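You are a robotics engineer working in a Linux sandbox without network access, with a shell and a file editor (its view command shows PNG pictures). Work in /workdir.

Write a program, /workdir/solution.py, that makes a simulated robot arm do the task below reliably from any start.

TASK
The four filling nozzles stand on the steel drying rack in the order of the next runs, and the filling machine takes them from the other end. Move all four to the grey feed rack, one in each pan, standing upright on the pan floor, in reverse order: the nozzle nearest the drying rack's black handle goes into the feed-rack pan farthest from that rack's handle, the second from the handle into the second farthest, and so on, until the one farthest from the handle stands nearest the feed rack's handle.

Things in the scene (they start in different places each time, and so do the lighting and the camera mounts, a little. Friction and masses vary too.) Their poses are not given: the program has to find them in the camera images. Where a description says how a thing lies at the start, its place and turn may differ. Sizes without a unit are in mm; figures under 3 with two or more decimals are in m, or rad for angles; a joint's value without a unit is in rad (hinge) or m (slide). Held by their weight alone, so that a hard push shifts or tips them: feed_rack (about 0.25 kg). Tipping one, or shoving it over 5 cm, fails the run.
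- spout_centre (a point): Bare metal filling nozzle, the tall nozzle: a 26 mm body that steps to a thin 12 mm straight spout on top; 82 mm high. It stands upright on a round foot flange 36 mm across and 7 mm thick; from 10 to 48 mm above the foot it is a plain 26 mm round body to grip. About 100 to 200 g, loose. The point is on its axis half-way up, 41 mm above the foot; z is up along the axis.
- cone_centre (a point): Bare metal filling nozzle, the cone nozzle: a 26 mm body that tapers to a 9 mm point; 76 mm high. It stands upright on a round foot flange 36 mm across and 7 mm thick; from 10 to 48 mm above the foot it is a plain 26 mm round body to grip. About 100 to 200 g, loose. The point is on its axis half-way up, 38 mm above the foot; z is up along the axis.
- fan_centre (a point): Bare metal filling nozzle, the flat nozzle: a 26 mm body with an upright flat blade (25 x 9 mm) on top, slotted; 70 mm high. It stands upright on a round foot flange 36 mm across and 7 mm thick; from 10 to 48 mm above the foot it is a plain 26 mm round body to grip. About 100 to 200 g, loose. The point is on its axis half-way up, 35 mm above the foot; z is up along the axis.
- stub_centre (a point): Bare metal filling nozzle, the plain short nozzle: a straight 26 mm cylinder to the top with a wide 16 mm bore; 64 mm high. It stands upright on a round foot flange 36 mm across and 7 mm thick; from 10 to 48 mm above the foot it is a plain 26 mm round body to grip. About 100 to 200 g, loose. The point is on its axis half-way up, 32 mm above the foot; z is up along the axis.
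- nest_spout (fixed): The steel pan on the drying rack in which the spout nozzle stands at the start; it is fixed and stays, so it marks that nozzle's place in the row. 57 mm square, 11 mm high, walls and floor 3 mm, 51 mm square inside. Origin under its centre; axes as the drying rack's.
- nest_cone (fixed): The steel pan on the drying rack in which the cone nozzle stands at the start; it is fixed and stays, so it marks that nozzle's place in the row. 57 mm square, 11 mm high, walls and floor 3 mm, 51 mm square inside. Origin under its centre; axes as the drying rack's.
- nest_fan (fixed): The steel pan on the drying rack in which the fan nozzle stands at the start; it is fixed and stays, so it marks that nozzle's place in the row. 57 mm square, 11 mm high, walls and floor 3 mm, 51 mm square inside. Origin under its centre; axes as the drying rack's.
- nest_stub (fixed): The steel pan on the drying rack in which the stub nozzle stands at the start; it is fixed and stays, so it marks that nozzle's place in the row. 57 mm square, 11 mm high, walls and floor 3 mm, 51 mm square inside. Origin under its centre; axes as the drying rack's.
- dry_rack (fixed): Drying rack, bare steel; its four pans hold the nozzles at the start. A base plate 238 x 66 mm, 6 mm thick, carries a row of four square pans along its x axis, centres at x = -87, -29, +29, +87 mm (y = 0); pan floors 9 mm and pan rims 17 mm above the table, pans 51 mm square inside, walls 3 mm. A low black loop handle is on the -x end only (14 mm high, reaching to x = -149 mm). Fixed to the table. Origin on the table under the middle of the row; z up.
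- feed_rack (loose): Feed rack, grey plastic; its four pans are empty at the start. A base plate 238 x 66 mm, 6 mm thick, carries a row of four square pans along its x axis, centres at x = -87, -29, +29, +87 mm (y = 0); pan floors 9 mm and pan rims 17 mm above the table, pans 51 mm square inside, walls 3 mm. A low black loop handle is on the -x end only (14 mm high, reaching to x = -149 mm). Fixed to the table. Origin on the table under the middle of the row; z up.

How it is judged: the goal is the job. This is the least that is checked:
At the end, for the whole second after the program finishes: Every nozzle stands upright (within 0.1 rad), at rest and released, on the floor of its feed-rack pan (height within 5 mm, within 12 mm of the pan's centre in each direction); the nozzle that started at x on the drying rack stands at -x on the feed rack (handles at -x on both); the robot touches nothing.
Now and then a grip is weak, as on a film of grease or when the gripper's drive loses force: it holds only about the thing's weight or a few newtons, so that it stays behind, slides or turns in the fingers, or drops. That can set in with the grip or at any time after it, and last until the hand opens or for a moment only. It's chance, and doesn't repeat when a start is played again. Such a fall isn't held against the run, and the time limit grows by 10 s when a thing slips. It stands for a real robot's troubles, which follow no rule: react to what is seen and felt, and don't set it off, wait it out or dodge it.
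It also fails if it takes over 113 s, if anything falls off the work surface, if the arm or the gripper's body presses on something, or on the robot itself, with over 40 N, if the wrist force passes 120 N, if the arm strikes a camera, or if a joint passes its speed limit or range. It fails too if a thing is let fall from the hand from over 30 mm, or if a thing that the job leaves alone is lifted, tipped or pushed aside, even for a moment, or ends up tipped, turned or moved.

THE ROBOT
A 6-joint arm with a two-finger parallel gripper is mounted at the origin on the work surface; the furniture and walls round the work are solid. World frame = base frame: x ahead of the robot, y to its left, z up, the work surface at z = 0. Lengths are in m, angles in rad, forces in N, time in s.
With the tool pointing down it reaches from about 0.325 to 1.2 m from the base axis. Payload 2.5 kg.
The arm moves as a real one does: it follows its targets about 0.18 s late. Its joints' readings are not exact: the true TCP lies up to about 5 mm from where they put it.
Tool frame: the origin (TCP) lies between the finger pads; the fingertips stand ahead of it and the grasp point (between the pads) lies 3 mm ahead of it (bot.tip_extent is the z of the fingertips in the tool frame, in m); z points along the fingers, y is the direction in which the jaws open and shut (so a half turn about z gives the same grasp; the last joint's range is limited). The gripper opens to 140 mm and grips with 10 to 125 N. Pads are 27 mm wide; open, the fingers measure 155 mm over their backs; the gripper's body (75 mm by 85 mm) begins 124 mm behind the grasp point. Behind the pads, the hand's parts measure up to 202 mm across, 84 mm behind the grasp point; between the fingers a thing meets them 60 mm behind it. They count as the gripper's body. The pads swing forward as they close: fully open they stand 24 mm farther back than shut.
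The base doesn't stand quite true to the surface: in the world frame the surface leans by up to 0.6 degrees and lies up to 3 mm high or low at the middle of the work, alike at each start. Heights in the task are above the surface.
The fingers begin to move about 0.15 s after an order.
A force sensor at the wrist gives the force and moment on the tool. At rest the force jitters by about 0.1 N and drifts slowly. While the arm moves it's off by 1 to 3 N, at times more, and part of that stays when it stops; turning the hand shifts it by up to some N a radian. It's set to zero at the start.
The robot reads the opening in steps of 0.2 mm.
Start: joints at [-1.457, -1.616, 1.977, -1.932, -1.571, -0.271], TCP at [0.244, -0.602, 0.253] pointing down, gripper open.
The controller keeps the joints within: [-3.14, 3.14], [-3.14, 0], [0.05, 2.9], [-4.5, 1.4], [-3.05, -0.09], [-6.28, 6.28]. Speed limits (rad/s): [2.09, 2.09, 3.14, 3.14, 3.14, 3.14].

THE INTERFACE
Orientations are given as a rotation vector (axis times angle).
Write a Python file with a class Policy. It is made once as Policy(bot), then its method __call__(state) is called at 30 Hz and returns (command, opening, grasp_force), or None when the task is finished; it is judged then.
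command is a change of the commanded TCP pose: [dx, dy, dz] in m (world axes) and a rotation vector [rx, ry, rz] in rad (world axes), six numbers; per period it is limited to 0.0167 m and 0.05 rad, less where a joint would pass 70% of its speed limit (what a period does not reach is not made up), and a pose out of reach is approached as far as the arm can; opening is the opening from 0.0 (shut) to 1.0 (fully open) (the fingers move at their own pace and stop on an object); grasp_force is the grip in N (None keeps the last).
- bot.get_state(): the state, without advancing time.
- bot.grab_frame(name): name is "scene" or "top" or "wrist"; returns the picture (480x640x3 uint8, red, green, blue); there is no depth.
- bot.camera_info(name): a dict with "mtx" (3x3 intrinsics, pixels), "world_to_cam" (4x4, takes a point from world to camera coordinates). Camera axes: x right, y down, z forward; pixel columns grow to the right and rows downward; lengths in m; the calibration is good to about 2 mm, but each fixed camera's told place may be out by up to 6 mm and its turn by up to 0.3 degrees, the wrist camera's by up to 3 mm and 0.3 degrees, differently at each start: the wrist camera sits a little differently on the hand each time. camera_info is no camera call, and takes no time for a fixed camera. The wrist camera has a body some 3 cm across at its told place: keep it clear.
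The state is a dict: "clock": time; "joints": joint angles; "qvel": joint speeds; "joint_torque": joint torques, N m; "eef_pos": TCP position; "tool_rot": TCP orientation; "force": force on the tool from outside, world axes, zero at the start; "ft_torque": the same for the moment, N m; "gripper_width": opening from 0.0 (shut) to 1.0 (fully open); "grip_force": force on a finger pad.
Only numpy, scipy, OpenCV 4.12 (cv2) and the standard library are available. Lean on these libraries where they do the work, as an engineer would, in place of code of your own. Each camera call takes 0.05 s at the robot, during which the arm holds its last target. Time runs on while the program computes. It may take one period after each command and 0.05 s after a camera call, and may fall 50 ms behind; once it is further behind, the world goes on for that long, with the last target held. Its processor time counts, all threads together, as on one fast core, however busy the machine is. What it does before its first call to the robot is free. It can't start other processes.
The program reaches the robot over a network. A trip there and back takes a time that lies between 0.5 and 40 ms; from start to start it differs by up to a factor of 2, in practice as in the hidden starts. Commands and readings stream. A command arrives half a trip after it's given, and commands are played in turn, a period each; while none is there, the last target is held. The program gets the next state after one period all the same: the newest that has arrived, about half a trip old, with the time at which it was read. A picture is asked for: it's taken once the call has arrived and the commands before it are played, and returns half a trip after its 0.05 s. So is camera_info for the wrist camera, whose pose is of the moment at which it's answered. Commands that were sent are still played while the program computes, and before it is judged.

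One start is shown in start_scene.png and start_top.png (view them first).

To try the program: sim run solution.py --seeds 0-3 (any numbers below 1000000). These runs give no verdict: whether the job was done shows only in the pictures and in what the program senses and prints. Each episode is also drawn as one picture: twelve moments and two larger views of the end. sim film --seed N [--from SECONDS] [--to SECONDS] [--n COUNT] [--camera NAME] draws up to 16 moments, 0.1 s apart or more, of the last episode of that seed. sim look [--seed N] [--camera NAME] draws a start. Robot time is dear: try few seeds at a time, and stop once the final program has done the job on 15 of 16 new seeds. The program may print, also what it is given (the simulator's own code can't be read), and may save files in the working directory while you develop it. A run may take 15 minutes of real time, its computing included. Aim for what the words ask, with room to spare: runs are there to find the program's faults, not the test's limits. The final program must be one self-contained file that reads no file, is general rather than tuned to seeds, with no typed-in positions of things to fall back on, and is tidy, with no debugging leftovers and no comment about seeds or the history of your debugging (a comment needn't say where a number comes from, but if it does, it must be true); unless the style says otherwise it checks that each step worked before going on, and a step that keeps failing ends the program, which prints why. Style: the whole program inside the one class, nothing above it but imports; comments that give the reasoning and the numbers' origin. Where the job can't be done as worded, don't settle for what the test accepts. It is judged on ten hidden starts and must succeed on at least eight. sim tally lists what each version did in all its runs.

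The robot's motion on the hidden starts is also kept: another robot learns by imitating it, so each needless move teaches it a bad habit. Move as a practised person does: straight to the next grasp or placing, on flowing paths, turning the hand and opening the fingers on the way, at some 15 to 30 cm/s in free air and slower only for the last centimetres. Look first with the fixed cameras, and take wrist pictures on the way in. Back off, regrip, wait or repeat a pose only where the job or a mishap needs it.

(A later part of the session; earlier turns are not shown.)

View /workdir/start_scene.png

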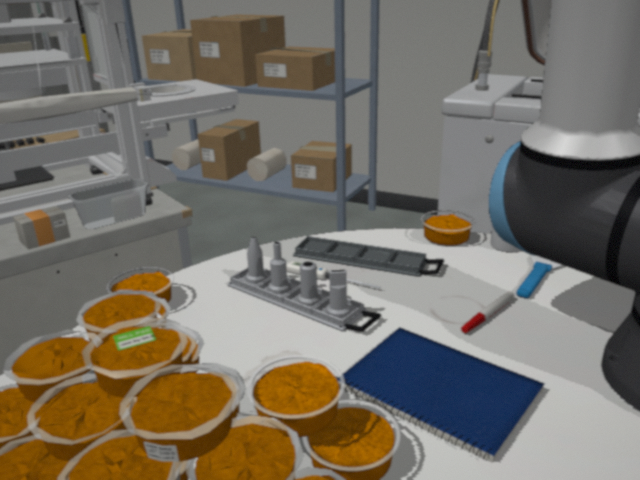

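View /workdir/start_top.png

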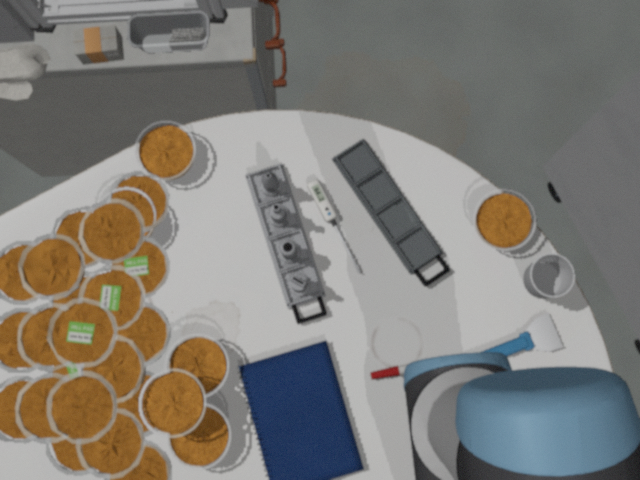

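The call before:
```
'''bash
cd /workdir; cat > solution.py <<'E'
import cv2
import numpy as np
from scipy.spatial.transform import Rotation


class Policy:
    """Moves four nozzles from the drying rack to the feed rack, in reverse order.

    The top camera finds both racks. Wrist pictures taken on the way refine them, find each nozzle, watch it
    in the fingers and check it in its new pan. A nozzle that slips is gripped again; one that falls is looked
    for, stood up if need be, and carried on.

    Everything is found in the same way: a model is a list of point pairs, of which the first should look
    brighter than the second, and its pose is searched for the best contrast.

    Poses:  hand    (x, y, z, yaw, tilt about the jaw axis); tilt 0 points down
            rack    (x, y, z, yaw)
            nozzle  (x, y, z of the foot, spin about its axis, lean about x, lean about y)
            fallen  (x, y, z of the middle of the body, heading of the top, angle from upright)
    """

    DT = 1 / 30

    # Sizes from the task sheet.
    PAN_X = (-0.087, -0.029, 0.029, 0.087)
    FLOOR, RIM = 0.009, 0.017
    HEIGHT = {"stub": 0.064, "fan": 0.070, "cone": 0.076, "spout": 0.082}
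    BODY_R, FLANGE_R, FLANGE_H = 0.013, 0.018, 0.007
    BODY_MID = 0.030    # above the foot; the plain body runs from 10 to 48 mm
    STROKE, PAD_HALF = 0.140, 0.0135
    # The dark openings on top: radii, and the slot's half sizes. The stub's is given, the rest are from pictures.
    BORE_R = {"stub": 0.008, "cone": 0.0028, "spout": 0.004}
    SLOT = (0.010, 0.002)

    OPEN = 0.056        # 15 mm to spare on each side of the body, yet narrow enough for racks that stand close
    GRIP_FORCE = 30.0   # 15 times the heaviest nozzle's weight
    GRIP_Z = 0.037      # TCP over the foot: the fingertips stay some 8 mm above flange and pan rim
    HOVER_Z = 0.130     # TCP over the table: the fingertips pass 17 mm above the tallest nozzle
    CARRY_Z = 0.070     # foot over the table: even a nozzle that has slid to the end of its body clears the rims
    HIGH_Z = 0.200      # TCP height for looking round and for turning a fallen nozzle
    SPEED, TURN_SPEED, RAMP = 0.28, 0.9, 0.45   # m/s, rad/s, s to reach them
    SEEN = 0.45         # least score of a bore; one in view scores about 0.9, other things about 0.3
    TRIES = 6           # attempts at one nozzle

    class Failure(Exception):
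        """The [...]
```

```text
seed 3: ran (40.94 s, 0.39 s of it while the program computed)
  peaks (forces smoothed over 0.04 s; joint_speed as a share of its limit): {'wrist_N': 28.54, 'joint_speed': 0.37}
  printed:
    0.0 calib [ 0.      0.0011 -0.0018  0.    ] 0.69748515
    0.0 racks [0.95, 0.9, 0.31, 0.21, 0.2]
    3.15 measure [-0.0025  0.      0.      0.    ] [ 0.487   0.1318 -0.0039  0.4743] 0.5621048 [ 0.4382  0.306  -0.0033  0.3455] 0.49967632
    4.92 grip 0.024534 29.60166242904961
    4.98 hold [ 0.0005 -0.0002 -0.037  -0.4743  0.      0.    ] 0.9288004
    7.12 track [ 2.1692 -0.4896  0.      0.    ] 0.25496984
    8.25 touch -0.001872972805853669 13.734383321091613
    8.98 lean [0.     0.0139] 0.237293744430542 [87.1003  0.2558]
    11.15 grip 0.024882 29.26229859182115
    11.22 hold [ 0.0005 -0.0004 -0.037  -1.2876  0.      0.    ] 0.886803
    13.22 track [0.2218 0.366  0.     0.    ] 0.4357715
    14.05 touch 0.0020718749913568243 21.659051429705347
    14.74 lean [0.     0.0076] 0.24054443157672883 [-87.3117   0.2693]
    17.02 grip 0.024882 29.416069271447896
    17.09 hold [ 0.0005 -0.0003 -0.037  -0.4743  0.      0.    ] 0.92828226
    17.59 moved [-0.024   0.0088  0.    ] 0.89998657
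    17.73 touch 0.023026627138559713 19.505657094290807
    17.7 s, nozzle 2: it slid in the fingers as it was lifted
    19.02 track [-1.2322  0.4896  0.     -5.6306] 0.47593623
    19.02 lean [-0.0041  0.018 ] 0.19415190108942315 [ -37.5242 -188.2898]
    20.39 grip 0.024882 29.494671521489614
    20.46 hold [-0.0001 -0.0003 -0.037  -0.3455  0.      0.0183] 0.92380315
    22.32 track [ 1.3558 -0.1442  0.      4.8543] 0.3176739
    23.36 touch -0.0005315790869016082 4.053505140189804
    24.09 lean [0. 0.] 0.24936936795711517 [29.3533 -0.1268]
    26.29 grip 0.02436 29.723784054986027
    26.36 hold [ 0.0003 -0.0005 -0.037  -0.4743  0.      0.    ] 0.9171067
    28.15 track [-0.4119 -0.3413  0.      0.7349] 0.40587896
    29.08 touch 0.0007743508162266002 19.604680478255716
    29.78 lean [-0.0076  0.018 ] 0.21669646244548832 [-30.0082  -0.0097]
    30.88 track [ 0.     -0.4896  0.      7.0724] 0.48001072
    30.88 lean [-0.0733  0.0707] 0.03882046455397762 [80.0976 -4.4701]
    30.88 lean [0.0013 0.27  ] 0.28445171621930754 [13.9056  6.1753]
    30.88 lean [0.     0.0041] 0.22104767860412597 [-29.1202   0.5747]
    30.88 lean [-0.0076  0.0076] 0.1873547870660392 [-88.3535   0.3306]
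    31.98 track [ -1.5      6.       0.     -10.1043] 0.23324443
    31.98 lean [0.     0.0063] 0.2595983308315277 [86.9483 -5.796 ]
    33.01 track [0.   0.   0.   9.75] 0.36715394
    33.01 lean [0. 0.] 0.2839342951774597 [29.3377 -5.8832]
    34.08 track [ 1.2322 -5.3663  0.     -6.3375] 0.46542487
    34.08 lean [0.054 0.144] 0.10960628884673054 [78.1246  7.1146]
    34.08 lean [-0.0347  0.2637] 0.27607774595983636 [13.4127  2.9912]
    34.08 lean [0.     0.0117] 0.22521786608695984 [-29.5344  -0.3412]
    34.08 lean [0. 0.] 0.19176413118839264 [-87.5029  -0.7246]
    35.23 track [ 0.5631  0.4119  0.     -2.2181] 0.34034315
    35.23 lean [0.     0.0104] 0.2737774205112457 [86.847  -0.5242]
    36.26 track [ 0.     -0.4119  0.      6.3375] 0.41156065
    36.26 lean [0.     0.0076] 0.2925851724243164 [29.0069 -0.0914]
    37.33 track [-0.2678 -0.7072  0.      6.0901] 0.48588046
    37.33 lean [-0.0243  0.1093] 0.06957677843322962 [78.5123 -0.0323]
    37.33 lean [-0.0063  0.27  ] 0.2735079444176075 [13.6364  5.4456]
    37.33 lean [0.     0.0041] 0.22288257779121398 [-29.0225   0.8325]
    37.33 lean [0.     0.0041] 0.1818637788438797 [-87.6516   1.1514]
    38.48 track [  0.1442   0.975    0.     -10.1457] 0.31427607
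    38.48 lean [0.     0.0139] 0.2677322271919251 [86.7574 -0.5849]
    39.51 track [ 0.     -0.2678  0.      4.1194] 0.36329967
    39.51 lean [-0.0076  0.0063] 0.29087537996920676 [29.2501 -0.3898]
    Stopped: the nozzles do not all stay in their pans
    /workdir/d/r_643525803.pkl
seed 4: ran (29.17 s, 0.17 s of it while the program computed)
  peaks (forces smoothed over 0.04 s; joint_speed as a share of its limit): {'wrist_N': 35.67, 'joint_speed': 0.41}
  printed:
    0.0 calib [0.0004 0.0012 0.0017 0.    ] 0.57534456
    0.0 racks [0.95, 0.78, 0.38, 0.35, 0.21]
    3.73 measure [ 0.005  -0.0034  0.      0.    ] [ 0.4866  0.2923 -0.0029  0.3259] 0.63283527 [ 0.4932  0.066  -0.0046  0.3578] 0.7086431
    5.48 grip 0.024882 29.5513694355381
    5.55 hold [ 0.0004 -0.0003 -0.037  -0.3259  0.      0.    ] 0.9266567
    7.54 track [-0.2678  1.3558  0.      0.    ] 0.32728007
    8.57 touch -0.00047906718130078657 14.826341759832415
    9.31 lean [0.     0.0256] 0.6698117072677612 [86.3223  0.0106]
    11.64 grip 0.02436 29.71724419287284
    11.71 hold [ 0.0009 -0.0006 -0.037  -0.3259  0.      0.    ] 0.9398961
    14.11 track [-3.8663 -0.6338  0.      0.    ] 0.47692478
    14.84 touch 0.003723555732245372 24.35976439257934
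    15.54 lean [0.     0.0139] 0.6997370365715027 [-89.3549  -0.187 ]
    17.98 grip 0.024882 29.17312562565355
    18.03 hold [ 0.0007 -0.0004 -0.037  -1.298   0.      0.    ] 0.8863179
    19.97 track [ 0.     -0.4119  0.      0.    ] 0.41350174
    19.97 moved [-0.001   0.0181 -0.2475] 0.8348348
    20.8 touch 0.0030188703552844823 5.238223430723465
    21.5 lean [0.    0.018] 0.7203846011161804 [26.7074  0.3212]
    23.88 grip 0.02436 29.80135131510906
    23.95 hold [ 0.0008 -0.0004 -0.037  -0.3259  0.      0.    ] 0.9285552
    26.05 track [0. 0. 0. 0.] 0.4934194
    26.85 touch 0.0024538613620735603 17.91118267867175
    27.55 lean [0.    0.018] 0.6823272142410278 [-30.9755  -0.171 ]
    All four nozzles stand in the feed rack.
    /workdir/d/r_607852146.pkl
seed 5: ran (29.02 s, 0.05 s of it while the program computed)
  peaks (forces smoothed over 0.04 s; joint_speed as a share of its limit): {'wrist_N': 34.56, 'joint_speed': 0.36}
  printed:
    0.0 calib [0.0022 0.002  0.0006 0.    ] 0.7105854
    0.0 racks [0.93, 0.81, 0.37, 0.32, 0.26]
    3.1 measure [ 0.0025 -0.005   0.      0.    ] [ 0.497   0.0995 -0.0041  0.3799] 0.61488706 [ 0.482   0.3173 -0.004   0.3072] 0.50467145
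    4.86 grip 0.024708 29.36585324601765
    4.93 hold [ 0.0003  0.     -0.037  -1.4668  0.      0.    ] 0.9513105
    7.29 track [1.5 1.5 0.  0. ] 0.37188053
    8.43 touch -0.0017789009546241366 12.718234372090057
    9.17 lean [-0.0076  0.018 ] 0.8404859517147449 [86.7769 -0.3326]
    11.52 grip 0.024534 29.688286149985288
    11.59 hold [ 0.0001 -0.0003 -0.037  -0.3799  0.      0.    ] 0.9649842
    13.61 track [ 0.     -1.3558  0.      0.    ] 0.5378815
    14.44 touch 0.002333492286108206 23.49563690349036
    15.15 lean [-0.0041  0.0104] 0.8184433082844279 [-88.0478   0.2683]
    17.49 grip 0.024882 29.422606468802613
    17.57 hold [ 0.0004 -0.0001 -0.037  -0.3799  0.      0.    ] 0.9633915
    19.62 track [-0.4896  0.4854  0.      0.    ] 0.46716544
    20.66 touch -0.00037099089759163456 15.447420345843963
    21.41 lean [-0.0041  0.0063] 0.8465493710721675 [28.6194  0.1339]
    23.75 grip 0.02436 29.705206465873744
    23.82 hold [ 0.0001 -0.0003 -0.037  -0.3799  0.      0.    ] 0.96217173
    25.74 track [ 0.4896 -0.2678  0.      0.    ] 0.52641356
    26.68 touch 0.0009409065668063085 19.74851909707253
    27.39 lean [0.     0.0063] 0.8224812608718872 [-29.7454   0.4752]
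    All four nozzles stand in the feed rack.
    /workdir/d/r_597832485.pkl
seed 6: ran (26.8 s, 0.19 s of it while the program computed)
  peaks (forces smoothed over 0.04 s; joint_speed as a share of its limit): {'wrist_N': 39.31, 'joint_speed': 0.4}
  printed:
    0.0 calib [-0.0003  0.002  -0.003   0.    ] 0.6949184
    0.0 racks [0.87, 0.64, 0.34, 0.22, 0.22]
    3.52 measure [-0.0009  0.0016  0.      0.    ] [ 0.4711  0.225  -0.0034  0.4115] 0.6085549 [ 0.5272  0.0986 -0.0062  0.4044] 0.6706549
    5.28 grip 0.024534 29.573972251691316
    5.34 hold [ 0.0007 -0.0002 -0.037  -0.4115  0.      0.    ] 0.97260237
    7.34 track [3.8662 2.1692 0.     0.    ] 0.2686628
    8.34 touch -9.402751353727173e-05 13.404836119536233
    9.07 lean [0.    0.018] 0.9141702089309692 [85.9033 -0.0767]
    11.11 grip 0.023838 29.620130360126495
    11.18 hold [ 0.0008 -0.0005 -0.037  -0.3937  0.      0.    ] 0.9521124
    13.14 track [-5.3663  3.4543  0.      0.    ] 0.40400207
    13.88 touch 0.004076035519668557 30.96044759300362
    14.57 lean [0.     0.0139] 0.9020176771736145 [-89.0717  -0.201 ]
    16.61 grip 0.02436 29.78542514727451
    16.68 hold [ 0.0008 -0.0003 -0.037  -0.4115  0.      0.    ] 0.9666726
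    18.31 track [ 1.866 -4.5    0.     0.   ] 0.42276227
    19.18 touch 0.001451686308232808 12.37074210205553
    19.88 lean [0.     0.0104] 0.9046062481307984 [27.7754 -0.1553]
    21.91 grip 0.024882 29.72591020714139
    21.98 hold [ 0.0007 -0.0003 -0.037  -0.4115  0.      0.    ] 0.97316945
    23.64 track [0. 0. 0. 0.] 0.57961744
    24.41 touch 0.002979030722237347 4.581896170428626
    25.11 lean [0.     0.0139] 0.8955506924247741 [-30.7556   0.1233]
    All four nozzles stand in the feed rack.
    /workdir/d/r_595694249.pkl
seed 3 drawn, picture: /workdir/pics/film_24_3.png
seed 4 drawn, picture: /workdir/pics/film_24_4.png
seed 5 drawn, picture: /workdir/pics/film_24_5.png
seed 6 drawn, picture: /workdir/pics/film_24_6.png
4 run
```

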